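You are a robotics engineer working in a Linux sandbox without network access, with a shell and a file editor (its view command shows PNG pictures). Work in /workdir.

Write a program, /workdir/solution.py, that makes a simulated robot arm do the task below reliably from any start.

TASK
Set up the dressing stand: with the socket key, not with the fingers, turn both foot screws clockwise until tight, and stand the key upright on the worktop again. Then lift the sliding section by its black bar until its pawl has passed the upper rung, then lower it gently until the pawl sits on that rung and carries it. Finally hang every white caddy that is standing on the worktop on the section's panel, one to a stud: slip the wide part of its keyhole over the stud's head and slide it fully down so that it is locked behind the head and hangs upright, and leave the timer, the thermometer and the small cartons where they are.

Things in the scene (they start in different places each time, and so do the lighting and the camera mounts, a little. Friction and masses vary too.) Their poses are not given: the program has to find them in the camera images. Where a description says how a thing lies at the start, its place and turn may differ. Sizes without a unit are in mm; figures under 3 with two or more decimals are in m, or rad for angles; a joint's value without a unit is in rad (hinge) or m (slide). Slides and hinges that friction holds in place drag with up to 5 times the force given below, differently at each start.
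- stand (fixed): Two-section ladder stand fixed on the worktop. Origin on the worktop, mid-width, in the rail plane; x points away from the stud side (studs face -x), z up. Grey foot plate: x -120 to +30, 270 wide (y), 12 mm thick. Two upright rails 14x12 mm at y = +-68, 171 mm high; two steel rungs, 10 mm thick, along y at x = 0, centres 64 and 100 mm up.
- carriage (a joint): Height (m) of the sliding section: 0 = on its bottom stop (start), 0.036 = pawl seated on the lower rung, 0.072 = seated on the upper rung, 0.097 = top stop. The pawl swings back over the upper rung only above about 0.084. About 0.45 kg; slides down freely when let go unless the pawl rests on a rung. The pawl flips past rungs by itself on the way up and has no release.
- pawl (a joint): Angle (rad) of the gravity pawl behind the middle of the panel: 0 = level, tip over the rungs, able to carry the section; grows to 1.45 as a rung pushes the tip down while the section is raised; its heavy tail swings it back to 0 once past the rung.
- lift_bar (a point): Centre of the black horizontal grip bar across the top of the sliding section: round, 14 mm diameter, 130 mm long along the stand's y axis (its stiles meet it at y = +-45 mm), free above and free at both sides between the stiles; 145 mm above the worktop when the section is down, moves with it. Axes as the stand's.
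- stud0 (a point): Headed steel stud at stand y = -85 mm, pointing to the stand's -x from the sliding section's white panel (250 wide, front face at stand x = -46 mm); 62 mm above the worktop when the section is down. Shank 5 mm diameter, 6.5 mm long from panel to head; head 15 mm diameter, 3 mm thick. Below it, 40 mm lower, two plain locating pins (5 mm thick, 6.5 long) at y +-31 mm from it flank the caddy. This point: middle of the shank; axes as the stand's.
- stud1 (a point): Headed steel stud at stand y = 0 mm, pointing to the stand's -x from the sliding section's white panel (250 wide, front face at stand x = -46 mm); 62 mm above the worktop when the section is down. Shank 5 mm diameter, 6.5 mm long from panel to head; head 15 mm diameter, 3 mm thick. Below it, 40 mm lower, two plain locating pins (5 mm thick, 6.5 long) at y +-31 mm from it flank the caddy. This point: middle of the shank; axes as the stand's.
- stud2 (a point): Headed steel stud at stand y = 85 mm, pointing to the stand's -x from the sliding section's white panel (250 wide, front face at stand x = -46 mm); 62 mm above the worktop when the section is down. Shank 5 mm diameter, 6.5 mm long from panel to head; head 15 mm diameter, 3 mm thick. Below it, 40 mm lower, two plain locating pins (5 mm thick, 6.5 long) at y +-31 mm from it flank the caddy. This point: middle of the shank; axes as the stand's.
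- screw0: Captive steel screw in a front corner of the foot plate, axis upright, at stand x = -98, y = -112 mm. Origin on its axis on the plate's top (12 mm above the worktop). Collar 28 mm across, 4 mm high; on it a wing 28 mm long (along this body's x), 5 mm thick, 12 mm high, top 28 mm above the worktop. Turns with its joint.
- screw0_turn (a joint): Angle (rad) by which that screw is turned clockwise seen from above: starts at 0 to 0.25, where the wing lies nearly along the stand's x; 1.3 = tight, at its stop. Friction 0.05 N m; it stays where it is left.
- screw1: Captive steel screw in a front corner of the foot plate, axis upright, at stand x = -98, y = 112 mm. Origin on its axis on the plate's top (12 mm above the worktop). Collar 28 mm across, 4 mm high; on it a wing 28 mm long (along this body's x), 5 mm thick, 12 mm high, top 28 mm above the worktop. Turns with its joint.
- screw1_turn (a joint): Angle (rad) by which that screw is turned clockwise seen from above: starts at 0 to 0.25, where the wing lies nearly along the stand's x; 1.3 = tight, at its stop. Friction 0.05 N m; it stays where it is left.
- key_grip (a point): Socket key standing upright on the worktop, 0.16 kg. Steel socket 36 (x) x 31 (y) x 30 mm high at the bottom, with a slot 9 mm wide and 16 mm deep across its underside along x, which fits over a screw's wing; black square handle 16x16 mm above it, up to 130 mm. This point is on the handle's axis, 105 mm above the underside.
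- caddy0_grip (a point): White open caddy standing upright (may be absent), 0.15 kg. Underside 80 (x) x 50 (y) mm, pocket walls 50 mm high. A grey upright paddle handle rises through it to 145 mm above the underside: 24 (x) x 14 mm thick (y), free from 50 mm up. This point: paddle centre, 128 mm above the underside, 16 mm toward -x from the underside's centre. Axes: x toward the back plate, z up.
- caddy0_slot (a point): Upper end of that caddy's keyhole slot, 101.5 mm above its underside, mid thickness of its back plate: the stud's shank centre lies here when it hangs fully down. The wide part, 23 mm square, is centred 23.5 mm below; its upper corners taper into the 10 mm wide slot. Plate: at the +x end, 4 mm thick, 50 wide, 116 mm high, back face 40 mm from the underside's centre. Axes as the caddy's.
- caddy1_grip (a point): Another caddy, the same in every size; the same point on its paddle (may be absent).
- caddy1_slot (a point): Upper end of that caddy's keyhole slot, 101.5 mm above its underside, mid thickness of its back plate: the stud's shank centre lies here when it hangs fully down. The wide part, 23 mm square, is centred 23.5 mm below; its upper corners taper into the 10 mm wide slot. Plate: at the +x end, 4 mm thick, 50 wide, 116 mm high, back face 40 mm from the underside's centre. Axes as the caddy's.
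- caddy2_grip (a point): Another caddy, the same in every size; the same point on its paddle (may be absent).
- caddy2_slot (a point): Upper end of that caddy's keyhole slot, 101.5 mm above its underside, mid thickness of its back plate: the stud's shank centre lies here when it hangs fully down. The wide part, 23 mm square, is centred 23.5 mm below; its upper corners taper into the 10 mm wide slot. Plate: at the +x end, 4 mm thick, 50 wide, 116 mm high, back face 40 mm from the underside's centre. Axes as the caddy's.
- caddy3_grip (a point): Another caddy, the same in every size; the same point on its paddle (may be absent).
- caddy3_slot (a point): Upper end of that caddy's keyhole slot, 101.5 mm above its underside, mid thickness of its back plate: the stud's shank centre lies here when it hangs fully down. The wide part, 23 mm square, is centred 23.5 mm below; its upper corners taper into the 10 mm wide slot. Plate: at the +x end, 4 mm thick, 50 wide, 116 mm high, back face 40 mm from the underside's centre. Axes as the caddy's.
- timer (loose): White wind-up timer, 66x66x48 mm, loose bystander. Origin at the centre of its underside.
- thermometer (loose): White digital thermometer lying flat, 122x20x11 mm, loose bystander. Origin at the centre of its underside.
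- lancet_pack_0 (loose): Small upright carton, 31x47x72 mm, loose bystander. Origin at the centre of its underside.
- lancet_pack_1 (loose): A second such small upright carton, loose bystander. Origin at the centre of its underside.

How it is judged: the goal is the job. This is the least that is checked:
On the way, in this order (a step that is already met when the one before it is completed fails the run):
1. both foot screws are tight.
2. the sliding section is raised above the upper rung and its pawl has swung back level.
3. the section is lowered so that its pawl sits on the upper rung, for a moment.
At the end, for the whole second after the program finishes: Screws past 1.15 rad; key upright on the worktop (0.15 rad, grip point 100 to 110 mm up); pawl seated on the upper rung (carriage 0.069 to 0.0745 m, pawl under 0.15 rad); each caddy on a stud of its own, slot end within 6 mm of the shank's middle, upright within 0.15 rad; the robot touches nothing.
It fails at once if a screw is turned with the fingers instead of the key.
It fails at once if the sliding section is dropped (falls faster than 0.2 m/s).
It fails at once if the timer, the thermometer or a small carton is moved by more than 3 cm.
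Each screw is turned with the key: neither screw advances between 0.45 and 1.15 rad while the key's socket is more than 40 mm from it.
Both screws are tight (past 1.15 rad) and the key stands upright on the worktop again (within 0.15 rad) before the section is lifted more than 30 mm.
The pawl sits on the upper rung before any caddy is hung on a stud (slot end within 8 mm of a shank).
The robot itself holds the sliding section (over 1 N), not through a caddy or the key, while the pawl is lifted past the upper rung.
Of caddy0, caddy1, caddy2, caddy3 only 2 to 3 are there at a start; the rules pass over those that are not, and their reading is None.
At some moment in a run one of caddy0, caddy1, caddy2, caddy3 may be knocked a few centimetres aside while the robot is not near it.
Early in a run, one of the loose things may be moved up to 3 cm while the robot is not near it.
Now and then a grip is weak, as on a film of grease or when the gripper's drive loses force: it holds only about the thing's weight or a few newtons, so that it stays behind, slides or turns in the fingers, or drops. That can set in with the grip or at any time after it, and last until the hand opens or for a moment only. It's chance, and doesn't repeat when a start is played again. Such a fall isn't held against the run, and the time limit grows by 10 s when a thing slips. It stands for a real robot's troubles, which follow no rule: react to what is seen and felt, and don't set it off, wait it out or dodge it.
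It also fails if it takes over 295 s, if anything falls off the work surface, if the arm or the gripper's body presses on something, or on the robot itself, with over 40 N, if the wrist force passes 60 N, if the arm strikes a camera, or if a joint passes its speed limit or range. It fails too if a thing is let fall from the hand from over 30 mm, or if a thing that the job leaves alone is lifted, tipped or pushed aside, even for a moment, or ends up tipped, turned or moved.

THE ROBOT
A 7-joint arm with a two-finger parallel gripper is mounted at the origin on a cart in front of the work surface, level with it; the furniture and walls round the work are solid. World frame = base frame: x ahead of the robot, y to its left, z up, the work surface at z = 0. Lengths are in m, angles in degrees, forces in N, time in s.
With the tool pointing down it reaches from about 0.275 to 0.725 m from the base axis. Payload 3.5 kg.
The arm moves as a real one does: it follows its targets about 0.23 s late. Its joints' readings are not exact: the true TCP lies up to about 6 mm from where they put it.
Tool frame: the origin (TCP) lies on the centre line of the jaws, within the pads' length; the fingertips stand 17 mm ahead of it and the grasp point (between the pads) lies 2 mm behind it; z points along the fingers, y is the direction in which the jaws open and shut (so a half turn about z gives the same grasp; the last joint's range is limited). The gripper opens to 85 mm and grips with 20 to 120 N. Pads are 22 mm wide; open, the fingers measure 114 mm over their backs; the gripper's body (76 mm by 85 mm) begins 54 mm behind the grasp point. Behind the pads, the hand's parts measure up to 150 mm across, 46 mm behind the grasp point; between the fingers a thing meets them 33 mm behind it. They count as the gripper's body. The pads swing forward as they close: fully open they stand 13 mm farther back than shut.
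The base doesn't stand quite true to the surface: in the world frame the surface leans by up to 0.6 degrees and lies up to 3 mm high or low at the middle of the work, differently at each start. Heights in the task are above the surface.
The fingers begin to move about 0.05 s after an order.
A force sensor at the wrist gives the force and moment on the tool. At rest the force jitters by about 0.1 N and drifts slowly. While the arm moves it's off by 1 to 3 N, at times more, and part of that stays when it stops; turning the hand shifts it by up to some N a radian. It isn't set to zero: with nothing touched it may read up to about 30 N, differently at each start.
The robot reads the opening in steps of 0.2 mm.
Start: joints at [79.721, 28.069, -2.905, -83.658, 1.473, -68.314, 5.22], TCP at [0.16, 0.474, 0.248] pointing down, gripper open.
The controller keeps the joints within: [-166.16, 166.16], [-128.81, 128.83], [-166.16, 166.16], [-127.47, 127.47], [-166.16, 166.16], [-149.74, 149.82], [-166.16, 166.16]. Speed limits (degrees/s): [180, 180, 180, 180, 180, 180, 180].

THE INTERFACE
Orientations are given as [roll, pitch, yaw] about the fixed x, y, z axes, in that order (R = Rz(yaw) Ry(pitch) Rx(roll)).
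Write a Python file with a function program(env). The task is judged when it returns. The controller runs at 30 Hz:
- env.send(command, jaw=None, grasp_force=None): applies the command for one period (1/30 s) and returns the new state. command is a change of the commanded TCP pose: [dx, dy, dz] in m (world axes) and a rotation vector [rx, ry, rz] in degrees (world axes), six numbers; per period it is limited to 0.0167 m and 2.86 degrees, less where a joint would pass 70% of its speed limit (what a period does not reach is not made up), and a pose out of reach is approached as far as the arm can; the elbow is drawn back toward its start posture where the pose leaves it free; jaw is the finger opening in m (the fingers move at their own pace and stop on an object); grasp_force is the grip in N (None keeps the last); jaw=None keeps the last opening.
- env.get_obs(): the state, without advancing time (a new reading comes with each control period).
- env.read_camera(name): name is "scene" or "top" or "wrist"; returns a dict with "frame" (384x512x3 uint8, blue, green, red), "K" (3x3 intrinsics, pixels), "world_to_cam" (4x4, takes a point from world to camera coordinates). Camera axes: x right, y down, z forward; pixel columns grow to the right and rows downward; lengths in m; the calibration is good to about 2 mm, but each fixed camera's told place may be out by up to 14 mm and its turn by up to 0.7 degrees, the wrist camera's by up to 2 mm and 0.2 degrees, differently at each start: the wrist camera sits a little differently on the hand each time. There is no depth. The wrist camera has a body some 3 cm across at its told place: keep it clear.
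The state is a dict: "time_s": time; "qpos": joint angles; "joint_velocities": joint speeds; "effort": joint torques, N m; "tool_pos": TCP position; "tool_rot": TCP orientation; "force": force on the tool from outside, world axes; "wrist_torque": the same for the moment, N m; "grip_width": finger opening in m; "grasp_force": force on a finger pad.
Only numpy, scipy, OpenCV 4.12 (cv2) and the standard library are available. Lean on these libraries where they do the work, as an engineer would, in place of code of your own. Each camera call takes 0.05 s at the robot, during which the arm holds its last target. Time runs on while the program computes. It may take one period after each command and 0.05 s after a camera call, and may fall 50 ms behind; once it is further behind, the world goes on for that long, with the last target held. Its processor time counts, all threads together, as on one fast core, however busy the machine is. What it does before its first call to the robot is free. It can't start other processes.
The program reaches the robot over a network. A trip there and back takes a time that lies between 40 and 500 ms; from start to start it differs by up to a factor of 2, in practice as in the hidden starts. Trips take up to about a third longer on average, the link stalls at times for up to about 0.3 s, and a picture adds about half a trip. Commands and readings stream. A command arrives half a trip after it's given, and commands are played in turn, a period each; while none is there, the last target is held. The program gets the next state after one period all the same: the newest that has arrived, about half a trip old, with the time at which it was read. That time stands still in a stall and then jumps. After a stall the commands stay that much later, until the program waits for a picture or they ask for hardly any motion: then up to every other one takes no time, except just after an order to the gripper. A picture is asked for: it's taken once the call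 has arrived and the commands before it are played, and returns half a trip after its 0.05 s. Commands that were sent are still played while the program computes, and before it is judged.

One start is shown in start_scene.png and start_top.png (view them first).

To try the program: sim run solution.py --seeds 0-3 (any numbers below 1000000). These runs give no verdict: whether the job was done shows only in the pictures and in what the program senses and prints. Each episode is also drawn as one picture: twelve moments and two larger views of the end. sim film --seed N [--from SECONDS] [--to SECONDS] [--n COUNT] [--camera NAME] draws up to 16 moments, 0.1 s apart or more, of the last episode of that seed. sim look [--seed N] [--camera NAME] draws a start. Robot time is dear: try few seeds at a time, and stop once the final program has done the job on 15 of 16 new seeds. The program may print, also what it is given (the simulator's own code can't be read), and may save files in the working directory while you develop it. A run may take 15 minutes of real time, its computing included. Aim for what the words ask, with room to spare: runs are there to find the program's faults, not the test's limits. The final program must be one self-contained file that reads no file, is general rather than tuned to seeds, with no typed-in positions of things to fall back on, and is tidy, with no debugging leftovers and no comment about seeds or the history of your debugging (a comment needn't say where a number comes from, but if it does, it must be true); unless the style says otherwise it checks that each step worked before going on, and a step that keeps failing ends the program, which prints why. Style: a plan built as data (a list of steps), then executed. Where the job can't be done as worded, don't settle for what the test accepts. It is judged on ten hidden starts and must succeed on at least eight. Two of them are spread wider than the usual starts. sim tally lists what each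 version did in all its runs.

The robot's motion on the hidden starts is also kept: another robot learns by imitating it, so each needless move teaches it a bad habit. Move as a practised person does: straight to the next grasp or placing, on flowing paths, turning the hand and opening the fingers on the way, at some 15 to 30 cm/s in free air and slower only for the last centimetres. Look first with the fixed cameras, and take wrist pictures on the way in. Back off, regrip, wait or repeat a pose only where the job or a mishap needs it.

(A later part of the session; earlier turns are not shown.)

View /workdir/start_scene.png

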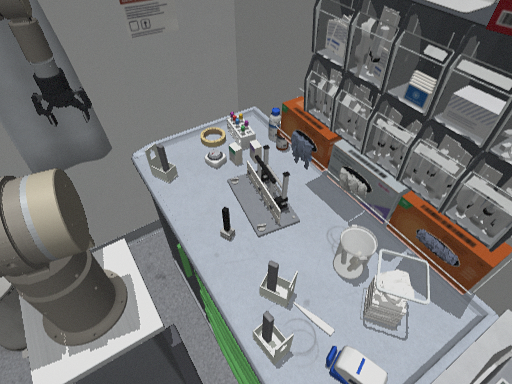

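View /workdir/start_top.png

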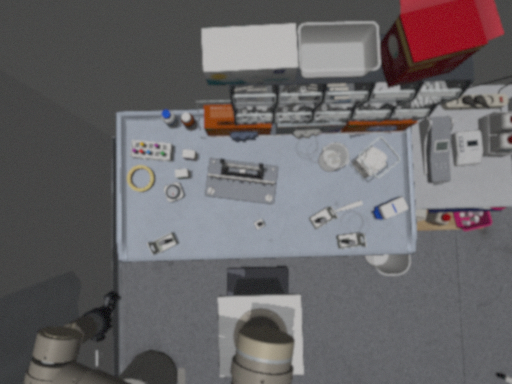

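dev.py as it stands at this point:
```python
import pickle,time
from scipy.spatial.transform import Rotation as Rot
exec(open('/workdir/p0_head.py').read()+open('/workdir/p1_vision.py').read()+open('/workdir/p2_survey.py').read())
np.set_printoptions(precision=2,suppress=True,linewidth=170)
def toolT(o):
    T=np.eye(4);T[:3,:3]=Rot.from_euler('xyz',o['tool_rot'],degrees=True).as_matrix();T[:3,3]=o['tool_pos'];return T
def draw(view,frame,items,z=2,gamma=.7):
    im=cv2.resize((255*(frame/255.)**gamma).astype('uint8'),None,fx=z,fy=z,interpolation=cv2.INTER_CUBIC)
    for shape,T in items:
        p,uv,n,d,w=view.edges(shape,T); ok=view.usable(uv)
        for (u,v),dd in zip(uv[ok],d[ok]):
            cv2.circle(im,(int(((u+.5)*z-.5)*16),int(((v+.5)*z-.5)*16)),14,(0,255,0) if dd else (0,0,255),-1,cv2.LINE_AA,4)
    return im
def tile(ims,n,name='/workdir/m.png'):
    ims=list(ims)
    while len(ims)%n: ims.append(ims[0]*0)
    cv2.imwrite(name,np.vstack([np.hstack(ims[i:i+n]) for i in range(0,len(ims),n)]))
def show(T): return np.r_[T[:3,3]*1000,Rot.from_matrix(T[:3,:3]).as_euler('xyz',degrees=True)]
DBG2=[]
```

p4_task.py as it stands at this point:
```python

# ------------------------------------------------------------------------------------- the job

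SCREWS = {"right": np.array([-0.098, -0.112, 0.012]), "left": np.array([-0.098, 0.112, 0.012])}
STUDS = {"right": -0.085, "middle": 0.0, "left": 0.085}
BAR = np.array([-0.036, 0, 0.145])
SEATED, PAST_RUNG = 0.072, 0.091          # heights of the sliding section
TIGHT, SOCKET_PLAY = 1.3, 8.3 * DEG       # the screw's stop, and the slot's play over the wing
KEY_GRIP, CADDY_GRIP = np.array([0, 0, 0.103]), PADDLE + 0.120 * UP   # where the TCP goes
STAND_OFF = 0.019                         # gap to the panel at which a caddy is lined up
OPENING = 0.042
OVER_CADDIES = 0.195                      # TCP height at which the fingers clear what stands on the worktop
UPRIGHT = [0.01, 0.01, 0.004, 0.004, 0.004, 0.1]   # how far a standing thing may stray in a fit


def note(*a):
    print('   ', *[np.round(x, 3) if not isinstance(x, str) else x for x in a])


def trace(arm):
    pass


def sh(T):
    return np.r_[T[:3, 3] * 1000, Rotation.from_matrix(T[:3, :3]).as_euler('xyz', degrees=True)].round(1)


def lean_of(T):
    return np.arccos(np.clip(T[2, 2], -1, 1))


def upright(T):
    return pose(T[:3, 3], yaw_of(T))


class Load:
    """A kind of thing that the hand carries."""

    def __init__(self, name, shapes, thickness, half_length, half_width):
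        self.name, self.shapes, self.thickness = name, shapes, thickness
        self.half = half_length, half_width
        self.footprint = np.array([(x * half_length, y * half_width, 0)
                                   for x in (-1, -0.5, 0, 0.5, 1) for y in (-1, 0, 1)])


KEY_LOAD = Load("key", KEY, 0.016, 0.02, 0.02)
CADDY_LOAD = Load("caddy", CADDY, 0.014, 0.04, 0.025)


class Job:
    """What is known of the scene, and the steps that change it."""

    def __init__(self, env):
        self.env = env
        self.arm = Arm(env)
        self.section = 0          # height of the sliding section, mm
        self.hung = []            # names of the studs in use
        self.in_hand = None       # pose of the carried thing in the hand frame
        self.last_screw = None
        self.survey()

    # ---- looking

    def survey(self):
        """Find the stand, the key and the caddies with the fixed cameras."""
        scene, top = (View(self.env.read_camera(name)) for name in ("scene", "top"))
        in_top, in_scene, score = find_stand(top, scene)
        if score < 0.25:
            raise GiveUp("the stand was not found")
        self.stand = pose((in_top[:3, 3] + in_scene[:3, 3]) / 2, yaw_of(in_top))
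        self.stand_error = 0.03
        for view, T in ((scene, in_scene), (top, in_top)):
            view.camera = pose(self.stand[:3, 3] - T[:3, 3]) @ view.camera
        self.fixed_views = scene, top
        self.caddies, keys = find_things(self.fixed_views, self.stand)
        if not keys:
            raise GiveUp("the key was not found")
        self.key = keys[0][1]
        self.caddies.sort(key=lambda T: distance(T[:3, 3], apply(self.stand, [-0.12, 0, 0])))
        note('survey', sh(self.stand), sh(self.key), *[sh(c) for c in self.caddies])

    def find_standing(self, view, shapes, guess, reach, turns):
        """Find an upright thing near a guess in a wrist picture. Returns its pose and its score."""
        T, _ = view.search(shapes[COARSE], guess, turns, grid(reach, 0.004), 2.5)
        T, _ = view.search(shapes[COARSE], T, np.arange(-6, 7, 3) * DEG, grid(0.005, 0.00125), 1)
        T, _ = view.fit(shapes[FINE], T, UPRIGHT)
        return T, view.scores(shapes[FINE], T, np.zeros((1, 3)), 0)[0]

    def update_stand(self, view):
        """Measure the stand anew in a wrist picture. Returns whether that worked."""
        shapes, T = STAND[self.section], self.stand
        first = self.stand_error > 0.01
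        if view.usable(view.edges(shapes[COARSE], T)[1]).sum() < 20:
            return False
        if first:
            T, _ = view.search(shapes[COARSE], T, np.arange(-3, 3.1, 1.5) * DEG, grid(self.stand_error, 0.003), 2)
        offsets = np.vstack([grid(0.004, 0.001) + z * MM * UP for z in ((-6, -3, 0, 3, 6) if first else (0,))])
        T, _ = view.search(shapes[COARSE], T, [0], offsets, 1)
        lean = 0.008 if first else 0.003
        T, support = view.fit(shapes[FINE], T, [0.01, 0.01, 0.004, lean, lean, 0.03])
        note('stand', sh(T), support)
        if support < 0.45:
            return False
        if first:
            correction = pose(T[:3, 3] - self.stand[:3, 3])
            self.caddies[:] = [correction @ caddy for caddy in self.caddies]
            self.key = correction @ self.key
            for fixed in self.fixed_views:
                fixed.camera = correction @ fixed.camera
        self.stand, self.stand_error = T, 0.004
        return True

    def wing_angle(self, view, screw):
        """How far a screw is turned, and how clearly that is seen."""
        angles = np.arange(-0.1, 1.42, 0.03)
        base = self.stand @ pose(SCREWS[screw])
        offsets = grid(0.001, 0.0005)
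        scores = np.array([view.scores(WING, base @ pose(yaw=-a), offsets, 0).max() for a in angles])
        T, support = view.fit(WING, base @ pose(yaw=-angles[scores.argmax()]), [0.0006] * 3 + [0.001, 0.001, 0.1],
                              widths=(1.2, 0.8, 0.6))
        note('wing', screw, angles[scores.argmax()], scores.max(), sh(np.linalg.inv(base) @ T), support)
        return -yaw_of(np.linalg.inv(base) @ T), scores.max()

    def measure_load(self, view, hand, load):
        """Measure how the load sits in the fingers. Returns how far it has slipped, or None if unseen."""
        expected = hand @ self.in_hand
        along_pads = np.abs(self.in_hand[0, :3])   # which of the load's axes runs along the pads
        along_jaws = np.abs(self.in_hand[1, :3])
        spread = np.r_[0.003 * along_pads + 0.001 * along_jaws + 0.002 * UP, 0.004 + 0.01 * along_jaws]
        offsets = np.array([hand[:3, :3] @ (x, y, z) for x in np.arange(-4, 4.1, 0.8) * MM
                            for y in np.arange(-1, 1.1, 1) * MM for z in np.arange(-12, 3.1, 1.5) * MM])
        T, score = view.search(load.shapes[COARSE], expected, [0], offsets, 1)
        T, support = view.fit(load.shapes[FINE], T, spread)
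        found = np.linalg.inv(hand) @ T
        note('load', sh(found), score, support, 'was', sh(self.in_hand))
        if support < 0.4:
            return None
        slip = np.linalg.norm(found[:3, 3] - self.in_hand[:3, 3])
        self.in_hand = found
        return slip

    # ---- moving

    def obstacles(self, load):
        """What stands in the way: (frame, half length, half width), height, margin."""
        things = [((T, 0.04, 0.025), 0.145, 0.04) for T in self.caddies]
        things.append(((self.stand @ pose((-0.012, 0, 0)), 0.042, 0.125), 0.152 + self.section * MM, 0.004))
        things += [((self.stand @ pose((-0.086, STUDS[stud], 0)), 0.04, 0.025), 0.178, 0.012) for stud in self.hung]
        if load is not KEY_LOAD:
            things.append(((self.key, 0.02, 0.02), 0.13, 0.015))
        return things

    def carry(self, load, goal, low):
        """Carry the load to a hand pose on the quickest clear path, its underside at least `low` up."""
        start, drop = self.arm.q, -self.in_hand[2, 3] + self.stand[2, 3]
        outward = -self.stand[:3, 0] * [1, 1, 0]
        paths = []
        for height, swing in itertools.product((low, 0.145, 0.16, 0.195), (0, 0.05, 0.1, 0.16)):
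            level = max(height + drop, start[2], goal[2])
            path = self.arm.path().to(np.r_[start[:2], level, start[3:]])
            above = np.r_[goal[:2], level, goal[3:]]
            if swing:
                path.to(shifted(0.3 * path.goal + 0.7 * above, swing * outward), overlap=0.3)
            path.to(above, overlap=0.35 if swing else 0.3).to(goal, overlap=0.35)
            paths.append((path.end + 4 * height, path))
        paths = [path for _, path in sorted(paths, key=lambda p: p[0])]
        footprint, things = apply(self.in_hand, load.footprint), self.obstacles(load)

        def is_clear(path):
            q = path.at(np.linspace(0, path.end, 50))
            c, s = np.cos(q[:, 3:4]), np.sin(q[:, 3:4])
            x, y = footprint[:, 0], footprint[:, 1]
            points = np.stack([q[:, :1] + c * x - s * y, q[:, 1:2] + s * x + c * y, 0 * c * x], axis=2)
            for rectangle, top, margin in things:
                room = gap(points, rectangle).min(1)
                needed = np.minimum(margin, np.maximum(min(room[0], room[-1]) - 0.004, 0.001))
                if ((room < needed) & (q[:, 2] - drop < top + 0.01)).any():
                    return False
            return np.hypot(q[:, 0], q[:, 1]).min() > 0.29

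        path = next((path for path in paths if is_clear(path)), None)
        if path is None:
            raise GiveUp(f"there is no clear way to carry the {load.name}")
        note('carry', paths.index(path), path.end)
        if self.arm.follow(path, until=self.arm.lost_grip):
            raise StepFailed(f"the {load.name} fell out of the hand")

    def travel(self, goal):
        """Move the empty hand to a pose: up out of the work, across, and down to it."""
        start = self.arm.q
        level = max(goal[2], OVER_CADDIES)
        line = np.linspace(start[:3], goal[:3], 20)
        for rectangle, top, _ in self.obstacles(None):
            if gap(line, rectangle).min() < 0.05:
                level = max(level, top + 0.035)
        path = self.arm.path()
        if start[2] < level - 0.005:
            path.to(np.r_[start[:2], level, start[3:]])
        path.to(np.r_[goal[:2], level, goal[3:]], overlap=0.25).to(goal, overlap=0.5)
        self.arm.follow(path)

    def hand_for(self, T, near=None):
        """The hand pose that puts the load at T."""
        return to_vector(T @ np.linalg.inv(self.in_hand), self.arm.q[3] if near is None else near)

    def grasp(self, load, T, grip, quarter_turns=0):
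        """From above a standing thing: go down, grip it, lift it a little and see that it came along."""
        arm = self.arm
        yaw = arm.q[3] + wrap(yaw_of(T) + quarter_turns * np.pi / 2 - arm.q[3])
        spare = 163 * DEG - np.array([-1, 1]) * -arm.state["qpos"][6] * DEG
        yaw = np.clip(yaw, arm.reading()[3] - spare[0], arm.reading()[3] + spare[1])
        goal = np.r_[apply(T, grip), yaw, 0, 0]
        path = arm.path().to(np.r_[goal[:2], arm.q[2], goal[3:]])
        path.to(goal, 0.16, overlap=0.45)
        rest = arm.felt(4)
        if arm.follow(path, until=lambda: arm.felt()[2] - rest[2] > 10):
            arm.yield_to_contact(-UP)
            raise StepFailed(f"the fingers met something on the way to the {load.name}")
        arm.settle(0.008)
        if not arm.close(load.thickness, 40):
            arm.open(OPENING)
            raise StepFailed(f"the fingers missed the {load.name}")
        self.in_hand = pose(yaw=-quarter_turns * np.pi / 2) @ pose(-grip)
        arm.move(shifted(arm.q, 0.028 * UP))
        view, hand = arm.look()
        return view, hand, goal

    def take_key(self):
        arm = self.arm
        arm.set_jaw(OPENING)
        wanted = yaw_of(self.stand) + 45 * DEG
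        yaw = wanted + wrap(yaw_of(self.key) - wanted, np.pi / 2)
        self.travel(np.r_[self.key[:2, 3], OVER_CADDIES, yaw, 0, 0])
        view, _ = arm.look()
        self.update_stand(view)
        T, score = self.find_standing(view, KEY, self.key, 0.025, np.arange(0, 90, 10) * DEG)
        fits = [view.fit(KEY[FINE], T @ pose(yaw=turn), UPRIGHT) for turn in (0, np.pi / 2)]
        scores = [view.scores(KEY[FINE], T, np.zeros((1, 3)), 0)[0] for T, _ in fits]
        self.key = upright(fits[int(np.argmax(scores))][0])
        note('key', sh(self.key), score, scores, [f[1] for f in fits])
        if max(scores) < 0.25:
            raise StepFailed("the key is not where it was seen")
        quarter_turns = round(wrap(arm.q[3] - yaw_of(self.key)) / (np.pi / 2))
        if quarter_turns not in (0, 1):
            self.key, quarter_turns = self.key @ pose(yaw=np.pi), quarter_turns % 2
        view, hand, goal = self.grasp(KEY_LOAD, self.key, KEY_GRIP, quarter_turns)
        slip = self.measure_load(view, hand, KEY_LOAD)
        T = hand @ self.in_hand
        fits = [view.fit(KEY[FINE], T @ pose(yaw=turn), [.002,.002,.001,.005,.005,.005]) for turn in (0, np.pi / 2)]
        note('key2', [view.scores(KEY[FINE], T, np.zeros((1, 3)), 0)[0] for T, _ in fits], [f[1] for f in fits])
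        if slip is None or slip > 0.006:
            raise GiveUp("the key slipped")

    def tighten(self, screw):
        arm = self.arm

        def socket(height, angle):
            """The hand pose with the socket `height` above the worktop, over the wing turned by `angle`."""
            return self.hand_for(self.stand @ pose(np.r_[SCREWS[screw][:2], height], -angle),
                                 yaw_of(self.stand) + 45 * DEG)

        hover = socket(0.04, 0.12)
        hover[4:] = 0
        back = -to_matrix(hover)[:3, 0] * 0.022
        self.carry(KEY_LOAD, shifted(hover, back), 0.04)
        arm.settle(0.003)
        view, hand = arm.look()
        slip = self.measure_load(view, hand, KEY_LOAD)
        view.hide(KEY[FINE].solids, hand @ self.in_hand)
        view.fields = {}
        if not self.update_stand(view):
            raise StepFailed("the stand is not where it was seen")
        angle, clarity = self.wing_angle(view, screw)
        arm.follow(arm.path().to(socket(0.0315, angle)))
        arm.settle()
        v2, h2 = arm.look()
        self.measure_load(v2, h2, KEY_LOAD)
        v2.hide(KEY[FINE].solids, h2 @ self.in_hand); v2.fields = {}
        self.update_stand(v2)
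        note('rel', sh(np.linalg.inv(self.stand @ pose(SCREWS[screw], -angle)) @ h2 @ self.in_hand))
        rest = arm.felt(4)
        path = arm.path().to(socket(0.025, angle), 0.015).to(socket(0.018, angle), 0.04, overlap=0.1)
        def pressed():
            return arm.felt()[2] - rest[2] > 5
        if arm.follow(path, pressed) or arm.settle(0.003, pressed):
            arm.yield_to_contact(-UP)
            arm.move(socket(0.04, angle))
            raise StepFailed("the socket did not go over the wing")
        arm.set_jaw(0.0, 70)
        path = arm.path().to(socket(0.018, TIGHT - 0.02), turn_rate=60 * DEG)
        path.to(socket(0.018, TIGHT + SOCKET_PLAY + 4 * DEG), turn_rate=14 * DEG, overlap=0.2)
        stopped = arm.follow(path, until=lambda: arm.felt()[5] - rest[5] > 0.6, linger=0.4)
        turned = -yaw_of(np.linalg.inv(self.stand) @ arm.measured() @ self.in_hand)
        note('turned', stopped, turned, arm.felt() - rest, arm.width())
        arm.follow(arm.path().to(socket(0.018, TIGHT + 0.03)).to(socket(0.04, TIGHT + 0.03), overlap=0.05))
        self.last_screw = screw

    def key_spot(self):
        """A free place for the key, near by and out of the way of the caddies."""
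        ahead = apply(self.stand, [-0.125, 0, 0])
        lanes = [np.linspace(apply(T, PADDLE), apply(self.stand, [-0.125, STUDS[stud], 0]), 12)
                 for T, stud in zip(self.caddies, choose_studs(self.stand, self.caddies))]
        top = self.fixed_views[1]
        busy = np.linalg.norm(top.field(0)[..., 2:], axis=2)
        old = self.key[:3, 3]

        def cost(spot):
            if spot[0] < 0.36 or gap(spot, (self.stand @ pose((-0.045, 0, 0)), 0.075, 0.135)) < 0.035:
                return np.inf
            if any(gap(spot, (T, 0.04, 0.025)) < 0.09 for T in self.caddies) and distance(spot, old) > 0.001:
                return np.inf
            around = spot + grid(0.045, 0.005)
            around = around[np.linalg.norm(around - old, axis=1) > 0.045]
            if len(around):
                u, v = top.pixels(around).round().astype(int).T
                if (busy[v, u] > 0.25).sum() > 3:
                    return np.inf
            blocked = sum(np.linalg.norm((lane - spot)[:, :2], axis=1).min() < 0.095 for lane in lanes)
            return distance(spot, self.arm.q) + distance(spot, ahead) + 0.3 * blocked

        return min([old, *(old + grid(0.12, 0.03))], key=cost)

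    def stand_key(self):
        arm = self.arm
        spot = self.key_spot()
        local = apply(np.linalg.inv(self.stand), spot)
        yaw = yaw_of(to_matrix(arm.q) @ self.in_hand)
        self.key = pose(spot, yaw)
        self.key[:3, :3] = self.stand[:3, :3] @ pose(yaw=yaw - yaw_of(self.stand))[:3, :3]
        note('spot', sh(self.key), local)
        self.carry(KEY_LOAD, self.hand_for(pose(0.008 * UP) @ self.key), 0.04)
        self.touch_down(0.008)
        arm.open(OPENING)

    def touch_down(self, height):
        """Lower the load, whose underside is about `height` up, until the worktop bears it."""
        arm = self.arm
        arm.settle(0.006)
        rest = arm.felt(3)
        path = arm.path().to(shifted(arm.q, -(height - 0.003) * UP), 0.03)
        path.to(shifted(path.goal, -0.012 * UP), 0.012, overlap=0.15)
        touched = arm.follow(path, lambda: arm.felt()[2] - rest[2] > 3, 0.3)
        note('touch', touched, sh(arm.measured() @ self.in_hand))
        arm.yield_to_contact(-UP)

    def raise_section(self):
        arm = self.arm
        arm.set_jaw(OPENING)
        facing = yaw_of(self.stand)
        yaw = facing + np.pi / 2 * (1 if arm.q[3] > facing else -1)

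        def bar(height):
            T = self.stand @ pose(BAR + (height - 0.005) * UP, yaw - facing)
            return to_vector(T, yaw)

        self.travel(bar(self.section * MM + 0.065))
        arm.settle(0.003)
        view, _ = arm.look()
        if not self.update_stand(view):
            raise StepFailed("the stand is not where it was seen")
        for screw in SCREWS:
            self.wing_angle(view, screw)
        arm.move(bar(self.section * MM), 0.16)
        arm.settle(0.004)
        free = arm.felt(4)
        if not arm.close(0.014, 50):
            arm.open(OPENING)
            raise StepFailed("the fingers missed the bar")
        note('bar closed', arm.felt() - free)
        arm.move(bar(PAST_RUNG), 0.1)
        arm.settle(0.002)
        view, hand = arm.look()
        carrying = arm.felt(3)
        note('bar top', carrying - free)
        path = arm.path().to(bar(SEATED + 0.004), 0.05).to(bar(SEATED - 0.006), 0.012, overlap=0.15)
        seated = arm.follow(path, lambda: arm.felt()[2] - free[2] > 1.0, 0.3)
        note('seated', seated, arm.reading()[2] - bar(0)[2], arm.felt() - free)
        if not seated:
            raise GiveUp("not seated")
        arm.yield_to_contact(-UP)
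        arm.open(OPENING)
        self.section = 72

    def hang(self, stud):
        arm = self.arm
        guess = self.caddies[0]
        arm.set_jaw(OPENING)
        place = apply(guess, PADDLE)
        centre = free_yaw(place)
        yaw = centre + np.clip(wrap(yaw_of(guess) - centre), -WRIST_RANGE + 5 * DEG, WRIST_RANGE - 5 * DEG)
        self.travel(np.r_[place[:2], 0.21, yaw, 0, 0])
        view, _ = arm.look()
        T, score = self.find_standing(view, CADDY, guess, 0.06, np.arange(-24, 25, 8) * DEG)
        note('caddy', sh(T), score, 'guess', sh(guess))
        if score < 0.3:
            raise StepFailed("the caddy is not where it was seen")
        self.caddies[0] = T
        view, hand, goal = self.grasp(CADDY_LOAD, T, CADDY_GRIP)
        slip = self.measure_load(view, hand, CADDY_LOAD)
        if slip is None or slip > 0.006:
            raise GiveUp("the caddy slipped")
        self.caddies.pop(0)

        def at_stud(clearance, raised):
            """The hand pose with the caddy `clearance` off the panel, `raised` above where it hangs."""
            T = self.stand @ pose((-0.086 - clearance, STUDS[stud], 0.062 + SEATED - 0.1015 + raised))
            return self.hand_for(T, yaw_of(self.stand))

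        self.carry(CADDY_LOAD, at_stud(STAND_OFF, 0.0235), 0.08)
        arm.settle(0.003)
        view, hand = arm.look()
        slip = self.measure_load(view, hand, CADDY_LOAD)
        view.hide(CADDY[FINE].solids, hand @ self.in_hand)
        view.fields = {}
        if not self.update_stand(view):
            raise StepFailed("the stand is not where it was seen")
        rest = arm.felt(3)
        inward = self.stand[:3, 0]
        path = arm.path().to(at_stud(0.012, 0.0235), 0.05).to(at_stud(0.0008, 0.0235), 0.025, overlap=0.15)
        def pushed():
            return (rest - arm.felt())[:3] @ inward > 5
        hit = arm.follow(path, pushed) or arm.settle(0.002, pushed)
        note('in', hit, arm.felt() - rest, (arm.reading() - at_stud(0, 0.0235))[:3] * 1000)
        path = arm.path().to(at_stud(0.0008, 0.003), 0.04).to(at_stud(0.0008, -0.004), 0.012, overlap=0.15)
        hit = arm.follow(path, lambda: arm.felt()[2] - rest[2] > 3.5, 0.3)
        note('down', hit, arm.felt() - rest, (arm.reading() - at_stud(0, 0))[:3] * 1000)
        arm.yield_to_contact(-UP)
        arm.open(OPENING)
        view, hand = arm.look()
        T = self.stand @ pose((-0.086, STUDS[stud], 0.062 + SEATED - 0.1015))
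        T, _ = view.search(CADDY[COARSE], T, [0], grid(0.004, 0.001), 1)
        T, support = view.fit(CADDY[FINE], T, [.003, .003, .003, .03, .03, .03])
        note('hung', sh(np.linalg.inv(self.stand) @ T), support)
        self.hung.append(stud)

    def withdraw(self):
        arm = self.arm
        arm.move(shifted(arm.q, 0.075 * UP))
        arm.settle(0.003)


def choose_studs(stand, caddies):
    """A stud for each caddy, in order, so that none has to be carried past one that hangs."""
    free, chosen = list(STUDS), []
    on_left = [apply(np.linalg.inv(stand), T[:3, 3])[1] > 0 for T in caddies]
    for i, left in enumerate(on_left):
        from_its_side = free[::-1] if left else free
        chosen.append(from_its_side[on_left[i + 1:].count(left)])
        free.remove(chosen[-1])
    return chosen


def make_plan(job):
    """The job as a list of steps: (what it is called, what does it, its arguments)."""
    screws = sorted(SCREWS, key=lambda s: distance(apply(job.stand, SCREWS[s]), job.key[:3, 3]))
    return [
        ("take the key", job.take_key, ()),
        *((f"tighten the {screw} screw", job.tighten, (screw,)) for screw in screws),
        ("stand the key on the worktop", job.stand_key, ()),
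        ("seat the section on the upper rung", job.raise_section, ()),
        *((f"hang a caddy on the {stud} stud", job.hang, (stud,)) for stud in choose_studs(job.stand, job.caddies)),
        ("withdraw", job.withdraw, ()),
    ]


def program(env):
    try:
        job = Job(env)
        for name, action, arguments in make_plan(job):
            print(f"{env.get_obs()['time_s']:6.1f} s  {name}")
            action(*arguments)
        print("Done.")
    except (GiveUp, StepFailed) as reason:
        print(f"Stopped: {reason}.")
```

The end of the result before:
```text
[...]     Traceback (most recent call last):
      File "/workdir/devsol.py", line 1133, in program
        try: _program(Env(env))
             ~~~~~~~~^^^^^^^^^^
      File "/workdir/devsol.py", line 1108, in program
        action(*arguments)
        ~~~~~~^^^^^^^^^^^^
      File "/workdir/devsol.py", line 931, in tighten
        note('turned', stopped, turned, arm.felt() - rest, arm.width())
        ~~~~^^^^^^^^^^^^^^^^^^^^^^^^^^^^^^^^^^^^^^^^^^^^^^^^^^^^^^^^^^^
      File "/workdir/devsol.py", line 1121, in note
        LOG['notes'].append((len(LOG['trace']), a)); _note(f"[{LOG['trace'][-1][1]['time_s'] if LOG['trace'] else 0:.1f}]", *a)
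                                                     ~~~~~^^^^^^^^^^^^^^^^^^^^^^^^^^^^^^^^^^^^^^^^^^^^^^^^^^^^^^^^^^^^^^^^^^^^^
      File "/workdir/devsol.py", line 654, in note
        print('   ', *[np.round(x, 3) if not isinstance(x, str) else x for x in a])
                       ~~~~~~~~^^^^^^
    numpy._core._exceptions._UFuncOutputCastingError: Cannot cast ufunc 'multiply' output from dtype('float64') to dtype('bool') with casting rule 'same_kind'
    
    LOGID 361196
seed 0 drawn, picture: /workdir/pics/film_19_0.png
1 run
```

```bash
cd /workdir; sed -i 's/np.round(x, 3) if not isinstance(x, str) else x/np.round(np.array(x, float), 3) if not isinstance(x, str) else x/' p4_task.py
cat > tr.py <<'E'
import sys
from dev import *
L=pickle.load(open(f'd/log{sys.argv[1]}.pkl','rb'));a,b=map(float,sys.argv[2:4]);k=int(sys.argv[4]) if len(sys.argv)>4 else 1
f0=None
for q,o in L['trace'][::k]:
    if a<=o['time_s']<=b:
        w=np.r_[o['force'],o['wrist_torque']]
        if f0 is None: f0=w
        print(f"{o['time_s']:.2f}",(q[:3]*1000).round(1),f"{np.degrees(q[3]):.1f}",'e',((o['tool_pos']-q[:3])*1000).round(1),f"{np.degrees(wrap(np.radians(o['tool_rot'][2])-q[3])):.1f}",'F',(w-f0)[:3].round(1),(w-f0)[3:].round(2),f"w{o['grip_width']*1000:.1f} g{o['grasp_force']:.0f}")
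E
python3 tr.py 0 3.9 12 2
```

```text
3.91 [472.8  96.8 129.3] 44.1 e [ 0.7 -0.1 45.4] 0.2 F [0. 0. 0.] [0. 0. 0.] w42.0 g0
3.98 [472.8  96.8 119.4] 44.1 e [ 0.3 -0.5 45.4] 0.1 F [-0.8 -0.5 -0. ] [-0.03  0.02  0.02] w42.0 g0
4.04 [472.8  96.8 112.2] 44.1 e [ 0.3 -0.4 42.6] 0.0 F [-0.7 -0.2  0.4] [-0.01  0.03  0.01] w42.0 g0
4.10 [472.8  96.8 108.4] 44.1 e [ 0.4 -0.3 37.4] 0.0 F [-0.4 -0.6  0.1] [-0.02  0.01  0.01] w42.0 g0
4.17 [472.8  96.8 107.3] 44.1 e [ 0.4 -0.3 27. ] 0.0 F [-0.5 -0.7 -0.1] [0.   0.02 0.  ] w42.0 g0
4.24 [472.8  96.8 107.3] 44.1 e [ 0.  -0.3 17.6] 0.0 F [-0.4 -0.6 -0.1] [-0.01  0.02  0.01] w42.0 g0
4.30 [472.8  96.8 107.3] 44.1 e [-0.4 -0.3 11. ] 0.0 F [-0.4 -0.4 -0.6] [-0.03  0.    0.01] w42.0 g0
4.38 [472.8  96.8 107.3] 44.1 e [-0.7 -0.4  5.6] -0.0 F [-1.   0.  -0.7] [-0.02  0.03 -0.  ] w42.0 g0
4.44 [472.8  96.8 107.3] 44.1 e [-0.5 -0.3  3.3] -0.0 F [-0.5 -0.3 -0.4] [-0.03  0.02  0.01] w42.0 g0
4.50 [472.8  96.8 107.3] 44.1 e [-0.2 -0.1  2.4] -0.0 F [-0.4 -0.3 -0.3] [-0.02  0.    0.01] w38.5 g0
4.57 [472.8  96.8 107.3] 44.1 e [-0.1  0.2  1.8] -0.1 F [-0.4 -0.3 -0.1] [-0.02  0.02  0.01] w28.7 g0
4.64 [472.8  96.8 107.3] 44.1 e [-0.2  0.5  1.2] -0.1 F [-0.6 -0.3  0.3] [-0.09 -0.03  0.01] w17.4 g0
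4.71 [472.8  96.8 107.5] 44.1 e [-0.1  0.3  1. ] -0.1 F [-1.5  0.7  6.7] [ 0.38  0.35 -0.  ] w15.4 g42
4.78 [472.8  96.8 110.9] 44.1 e [-0.1  0.3 -2.5] -0.1 F [-2.9  1.1 13.9] [ 0.49  0.72 -0.02] w15.4 g43
4.83 [472.8  96.8 119.8] 44.1 e [ -0.    0.3 -11.4] -0.1 F [-4.   1.7 19.5] [ 0.6   1.01 -0.01] w15.4 g44
4.90 [472.8  96.8 129.6] 44.1 e [ -0.    0.3 -21.2] -0.1 F [-4.5  2.1 21.7] [ 0.68  1.16 -0.01] w15.4 g44
4.97 [472.8  96.8 134.7] 44.1 e [ -0.1   0.3 -26.2] -0.1 F [ 0.1  0.3 -2. ] [ 0.08 -0.13  0.01] w15.4 g41
5.04 [472.8  96.8 135.3] 44.1 e [ -2.2  -0.3 -24.6] -0.1 F [-0.8 -0.6 -3.2] [-0.02  0.02  0.01] w15.4 g41
5.28 [473.1  97.1 136.8] 44.2 e [ 0.2 -0.1 -4.7] -0.2 F [-0.3 -0.4 -1. ] [-0.   -0.02  0.01] w15.4 g41
5.34 [474.6  98.8 143.3] 45.2 e [-1.9 -2.1 -9.6] -1.2 F [-0.5 -0.2 -1.4] [-0.01  0.01  0.02] w15.4 g41
5.41 [478.2 102.8 149.6] 47.6 e [ -6.1  -6.4 -15.4] -3.6 F [-0.7 -0.1 -1.9] [-0.02  0.01  0.  ] w15.4 g41
5.47 [484.1 109.4 150.9] 51.5 e [-12.4 -12.8 -15.9] -7.4 F [-0.7 -0.3 -2.3] [-0.02  0.01 -0.01] w15.4 g41
5.54 [491.5 117.7 150.9] 56.4 e [-19.6 -20.7 -13.3] -11.8 F [-1.2 -0.6 -2.3] [-0.05  0.06  0.  ] w15.4 g41
5.60 [499.3 126.5 150.9] 61.6 e [-25.6 -27.9  -9.2] -16.0 F [-1.6 -0.7 -1.5] [-0.06  0.07 -0.  ] w15.4 g41
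5.67 [507.2 135.3 150.9] 66.8 e [-28.6 -32.3  -4.1] -18.7 F [-0.8 -0.6 -0.5] [-0.04  0.02  0.  ] w15.4 g41
5.74 [515.  144.1 150.9] 72.0 e [-31.2 -35.3  -1.6] -20.6 F [-1.2 -0.6 -0.9] [-0.02  0.04  0.01] w15.4 g41
5.81 [522.9 152.9 150.9] 77.2 e [-32.8 -37.    0.5] -21.7 F [-1.6 -0.  -0.9] [ 0.03  0.02 -0.02] w15.4 g41
5.88 [530.7 161.6 150.9] 82.4 e [-33.5 -37.8   1.5] -22.3 F [-1.9 -0.2 -0.9] [ 0.06  0.   -0.01] w15.4 g41
5.94 [537.6 169.3 150.9] 87.0 e [-33.2 -37.4   1.7] -22.1 F [-1.9  0.7 -1.2] [ 0.07 -0.   -0.01] w15.4 g41
6.00 [542.6 174.9 150.9] 90.3 e [-31.7 -35.6   1.7] -21.1 F [-2.3  1.3 -1. ] [ 0.12 -0.   -0.01] w15.4 g41
6.08 [545.3 178.  150.9] 92.1 e [-26.  -29.1   1.7] -17.2 F [-3.7  1.6 -1.3] [ 0.14  0.01 -0.01] w15.4 g41
6.14 [546.2 178.9 150.9] 92.6 e [-19.5 -21.7   1.6] -13.0 F [-4.4  1.5 -1.2] [ 0.2  -0.   -0.01] w15.4 g41
6.21 [546.2 179.  150.9] 92.7 e [-13.  -14.2   1.5] -8.8 F [-4.8  1.1 -1.3] [ 0.22 -0.02 -0.  ] w15.4 g41
6.28 [546.2 179.  150.9] 92.7 e [-8.  -8.4  1.3] -5.6 F [-5.1  1.6 -1.5] [ 0.27 -0.02 -0.01] w15.4 g41
6.34 [546.2 179.  150.9] 92.7 e [-4.6 -4.6  1.3] -3.3 F [-5.   1.4 -1.4] [ 0.25 -0.02 -0.  ] w15.4 g41
6.41 [546.2 179.  150.9] 92.7 e [-2.6 -2.6  1.3] -2.0 F [-5.2  1.2 -1.6] [0.25 0.   0.  ] w15.4 g41
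6.47 [546.2 179.  150.9] 92.7 e [-1.7 -1.8  1.2] -1.2 F [-5.6  1.  -1.4] [ 0.24  0.02 -0.01] w15.4 g41
6.76 [546.1 180.1 150.4] 92.6 e [-0.2 -1.5  0.9] 0.0 F [-5.7  1.3 -1.5] [0.25 0.05 0.  ] w15.4 g41
6.83 [545.5 186.1 147.9] 91.9 e [ 0.6 -7.8  3.4] 0.8 F [-5.7  0.9 -1.5] [0.21 0.03 0.  ] w15.4 g41
6.90 [544.5 194.8 144.3] 90.9 e [  1.4 -16.4   7. ] 1.8 F [-5.8  0.8 -1.3] [ 0.21  0.05 -0.01] w15.4 g41
6.96 [544.  200.3 142.1] 90.2 e [  1.9 -21.5   9.1] 2.4 F [-5.7  0.7 -1.4] [0.19 0.04 0.01] w15.4 g41
7.03 [543.9 201.2 141.7] 90.1 e [  1.5 -20.8   8.8] 2.1 F [-5.5 -0.3 -1.2] [0.11 0.05 0.  ] w15.4 g41
7.10 [543.9 201.2 141.7] 90.1 e [  1.1 -15.3   6.6] 1.5 F [-5.1  0.8 -0.8] [0.17 0.02 0.  ] w15.4 g41
7.17 [543.9 201.2 141.7] 90.1 e [ 0.2 -8.8  3.9] 1.1 F [-5.2  2.  -0.9] [0.27 0.03 0.  ] w15.4 g41
7.23 [543.9 201.2 141.7] 90.1 e [-0.7 -4.2  1.8] 0.7 F [-5.5  2.2 -2. ] [ 0.27  0.05 -0.  ] w15.4 g41
7.30 [543.9 201.2 141.7] 90.1 e [-0.9 -2.2  0.8] 0.5 F [-5.4  1.1 -1.8] [ 0.22  0.05 -0.  ] w15.4 g41
7.37 [543.9 201.2 141.7] 90.1 e [-0.7 -1.5  0.6] 0.2 F [-5.2  1.  -1.6] [ 0.18  0.03 -0.  ] w15.4 g41
7.43 [543.9 201.2 141.7] 90.1 e [-0.5 -1.1  0.6] 0.1 F [-5.2  0.8 -1.5] [ 0.17  0.03 -0.01] w15.4 g41
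7.50 [543.9 201.2 141.7] 90.1 e [-0.4 -0.8  0.6] 0.0 F [-5.1  0.7 -1.4] [0.18 0.03 0.01] w15.4 g41
7.73 [543.9 201.2 141.7] 90.1 e [-0.4 -0.4  0.4] -0.1 F [-5.   1.1 -1.5] [0.18 0.02 0.  ] w15.4 g41
7.80 [543.8 201.2 141.3] 90.1 e [-0.4 -0.3  0.8] -0.1 F [-4.9  1.1 -1.6] [ 0.18  0.02 -0.02] w15.4 g41
7.87 [543.8 201.3 140.3] 90.1 e [-0.3 -0.3  1.7] -0.1 F [-5.   1.  -1.5] [ 0.18  0.02 -0.01] w15.4 g41
7.93 [543.7 201.3 139.3] 90.1 e [-0.3 -0.3  2.7] -0.1 F [-4.9  1.1 -1.5] [ 0.19  0.03 -0.01] w15.4 g41
8.00 [543.6 201.4 138.3] 90.1 e [-0.3 -0.4  3.5] -0.0 F [-5.1  1.  -1.4] [ 0.16  0.05 -0.01] w15.4 g41
8.07 [543.6 201.4 137.4] 90.1 e [-0.1 -0.3  4.1] -0.0 F [-5.1  1.1 -1.3] [ 0.18  0.02 -0.01] w15.4 g41
8.13 [543.6 201.4 136.3] 90.1 e [-0.1 -0.3  4.5] -0.0 F [-5.1  0.9 -1.6] [ 0.18  0.03 -0.  ] w15.4 g41
8.19 [543.6 201.4 133.8] 90.1 e [-0.1 -0.2  6.3] -0.0 F [-5.1  1.1 -1.3] [ 0.18  0.04 -0.01] w15.4 g41
8.27 [543.6 201.5 131.1] 90.1 e [-0.1 -0.1  8. ] -0.0 F [-5.2  1.  -1.4] [ 0.18  0.05 -0.01] w15.4 g41
8.33 [543.6 201.5 129.9] 90.1 e [0.1 0.  8.4] -0.1 F [-5.3  0.5 -1. ] [ 0.18  0.06 -0.01] w15.4 g41
8.40 [543.6 201.5 129.9] 90.1 e [0.6 0.3 7.2] -0.1 F [-5.4  0.8 -1. ] [ 0.17  0.05 -0.02] w15.4 g41
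8.46 [543.6 201.5 129.9] 90.1 e [0.9 0.4 5.7] -0.1 F [-5.1  1.1 -1. ] [ 0.19  0.01 -0.01] w15.4 g41
8.53 [543.6 201.5 129.9] 90.1 e [0.2 0.2 3.1] -0.1 F [-5.2  1.3 -1.8] [ 0.19  0.04 -0.  ] w15.4 g41
8.60 [543.6 201.5 129.9] 90.0 e [-0.4 -0.   1.6] -0.0 F [-5.3  0.8 -1.8] [ 0.16  0.06 -0.01] w15.4 g41
8.67 [543.6 201.5 129.9] 89.7 e [-0.4 -0.1  0.9] 0.3 F [-5.4  0.8 -1.7] [ 0.18  0.04 -0.01] w15.1 g72
8.73 [543.6 201.5 129.9] 88.4 e [-0.3 -0.1  0.8] 1.6 F [-5.1  1.  -1.3] [0.18 0.03 0.  ] w15.1 g72
8.80 [543.6 201.4 129.9] 86.0 e [-0.5 -0.1  0.6] 4.0 F [-5.1  1.  -1.4] [ 0.18  0.03 -0.01] w15.1 g72
8.87 [543.7 201.4 129.9] 82.5 e [-0.8 -0.2  0.4] 7.3 F [-5.3  1.1 -1.5] [ 0.18  0.02 -0.01] w15.1 g72
8.93 [543.7 201.4 129.9] 78.6 e [-1.3 -0.4  0. ] 10.7 F [-5.2  1.  -1. ] [ 0.19  0.03 -0.01] w15.1 g72
9.00 [543.8 201.4 129.9] 74.6 e [-1.8 -0.5 -0.4] 13.2 F [-5.3  0.7 -1.3] [ 0.17  0.04 -0.01] w15.1 g72
9.07 [543.8 201.4 129.9] 70.6 e [-1.5 -0.4 -0.3] 15.0 F [-5.1  0.6 -1.3] [ 0.16  0.04 -0.01] w15.1 g72
9.13 [543.9 201.4 129.9] 66.6 e [-1.2 -0.2 -0.2] 16.2 F [-4.3  0.8 -1.1] [ 0.04  0.03 -0.01] w15.1 g72
9.20 [543.9 201.3 129.9] 62.6 e [-1.  -0.4 -0.3] 17.0 F [-4.2  0.4 -1.1] [0.05 0.11 0.12] w15.1 g72
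9.27 [544.  201.3 129.9] 58.6 e [-1.  -0.3 -0.3] 17.4 F [-3.2  0.7 -0.6] [ 0.   -0.01  0.12] w15.1 g72
9.33 [544.  201.3 129.9] 54.6 e [-1.  -0.2 -0.3] 17.6 F [-2.9  0.7 -0.7] [0.04 0.01 0.13] w15.1 g72
9.40 [544.1 201.3 129.9] 50.6 e [-1.  -0.2 -0.3] 17.8 F [-3.2  0.5 -0. ] [ 0.03 -0.03  0.13] w15.1 g72
9.47 [544.1 201.3 129.9] 46.6 e [-0.9 -0.1 -0.3] 17.8 F [-2.1  0.2 -0.4] [ 0.01 -0.07  0.11] w15.1 g72
9.53 [544.2 201.3 129.9] 42.6 e [-0.9 -0.  -0.3] 17.9 F [-1.4  0.5 -0.8] [ 0.02 -0.09  0.13] w15.1 g72
9.60 [544.2 201.2 129.9] 38.6 e [-0.9  0.  -0.3] 17.9 F [-0.6 -0.1  0.3] [ 0.01 -0.12  0.12] w15.1 g72
9.67 [544.3 201.2 129.9] 34.6 e [-0.8  0.  -0.3] 17.9 F [-0.7 -0.3  0.1] [-0.01 -0.15  0.12] w15.1 g72
9.73 [544.3 201.2 129.9] 31.0 e [-0.8  0.1 -0.3] 17.5 F [-0.2 -0.1 -0.5] [-0.03 -0.17  0.14] w15.1 g72
9.79 [544.4 201.2 129.9] 28.3 e [-0.8  0.1 -0.3] 16.7 F [-0.2 -0.  -0.4] [-0.04 -0.2   0.14] w15.1 g72
9.86 [544.4 201.2 129.9] 26.6 e [-0.7  0.1 -0.3] 14.4 F [ 0.1 -0.6 -0.6] [-0.06 -0.21  0.14] w15.1 g72
9.93 [544.4 201.2 129.9] 25.4 e [-0.6  0.1 -0.3] 11.8 F [ 0.9 -0.6 -0.7] [-0.08 -0.21  0.14] w15.1 g72
10.00 [544.4 201.2 129.9] 24.5 e [-0.6  0.1 -0.3] 8.9 F [ 1.  -0.7 -0.5] [-0.11 -0.19  0.16] w15.1 g72
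10.07 [544.4 201.2 129.9] 23.6 e [-0.5  0.1 -0.4] 7.2 F [ 1.4 -1.  -0.3] [-0.11 -0.19  0.15] w15.1 g72
10.13 [544.4 201.1 129.9] 22.6 e [-0.5  0.1 -0.4] 6.0 F [ 1.9 -1.4 -0.7] [-0.15 -0.21  0.16] w15.1 g72
10.20 [544.4 201.1 129.9] 21.7 e [-0.5  0.1 -0.4] 5.2 F [ 1.5 -1.7 -0.6] [-0.17 -0.21  0.15] w15.1 g72
10.27 [544.5 201.1 129.9] 20.8 e [-0.4  0.1 -0.3] 4.8 F [ 1.7 -2.1 -0.9] [-0.2  -0.25  0.16] w15.1 g72
10.33 [544.5 201.1 129.9] 19.8 e [-0.4  0.1 -0.3] 4.6 F [ 2.3 -2.2 -1.1] [-0.19 -0.29  0.16] w15.1 g72
10.40 [544.5 201.1 129.9] 18.9 e [-0.5  0.1 -0.3] 4.4 F [ 2.3 -2.  -1.1] [-0.19 -0.37  0.17] w15.1 g72
10.47 [544.5 201.1 129.9] 18.0 e [-0.5  0.1 -0.3] 4.2 F [ 3.5 -1.8 -1.8] [-0.15 -0.58  0.16] w15.1 g72
10.53 [544.5 201.1 129.9] 17.0 e [-0.6  0.1 -0.3] 4.2 F [ 3.7 -2.2 -1.7] [-0.14 -0.69  0.17] w15.1 g72
10.59 [544.5 201.1 129.9] 16.1 e [-0.6  0.1 -0.3] 4.2 F [ 4.1 -2.2 -2. ] [-0.14 -0.78  0.18] w15.1 g72
10.67 [544.5 201.1 129.9] 15.2 e [-0.6  0.1 -0.3] 4.1 F [ 4.6 -2.2 -2.3] [-0.03 -0.83  0.16] w15.1 g72
10.73 [544.5 201.  129.9] 14.2 e [-0.6  0.1 -0.3] 4.1 F [ 4.3 -1.9 -2.6] [ 0.07 -0.8   0.16] w15.1 g72
10.79 [544.5 201.  129.9] 13.4 e [-0.6  0.2 -0.3] 4.2 F [ 3.8 -2.5 -1.6] [-0.03 -0.81  0.17] w15.1 g72
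10.87 [544.5 201.  129.9] 12.8 e [-0.5  0.2 -0.3] 3.7 F [ 4.1 -2.8 -1. ] [-0.18 -0.82  0.16] w15.1 g72
10.93 [544.5 201.  129.9] 12.7 e [-0.5  0.2 -0.3] 2.8 F [ 4.3 -2.9 -2.5] [-0.14 -0.77  0.18] w15.1 g72
10.99 [544.5 201.  129.9] 12.7 e [-0.4  0.2 -0.2] 2.1 F [ 4.4 -2.9 -4.8] [-0.21 -0.8   0.34] w15.1 g72
11.07 [544.5 201.  129.9] 12.7 e [-0.3  0.3 -0.1] 1.3 F [ 4.1 -3.2 -6.5] [-0.28 -0.66  0.52] w15.1 g72
11.13 [544.5 201.  129.9] 12.7 e [-0.3  0.3 -0. ] 0.8 F [ 4.1 -3.6 -7.5] [-0.26 -0.69  0.63] w15.1 g71
```

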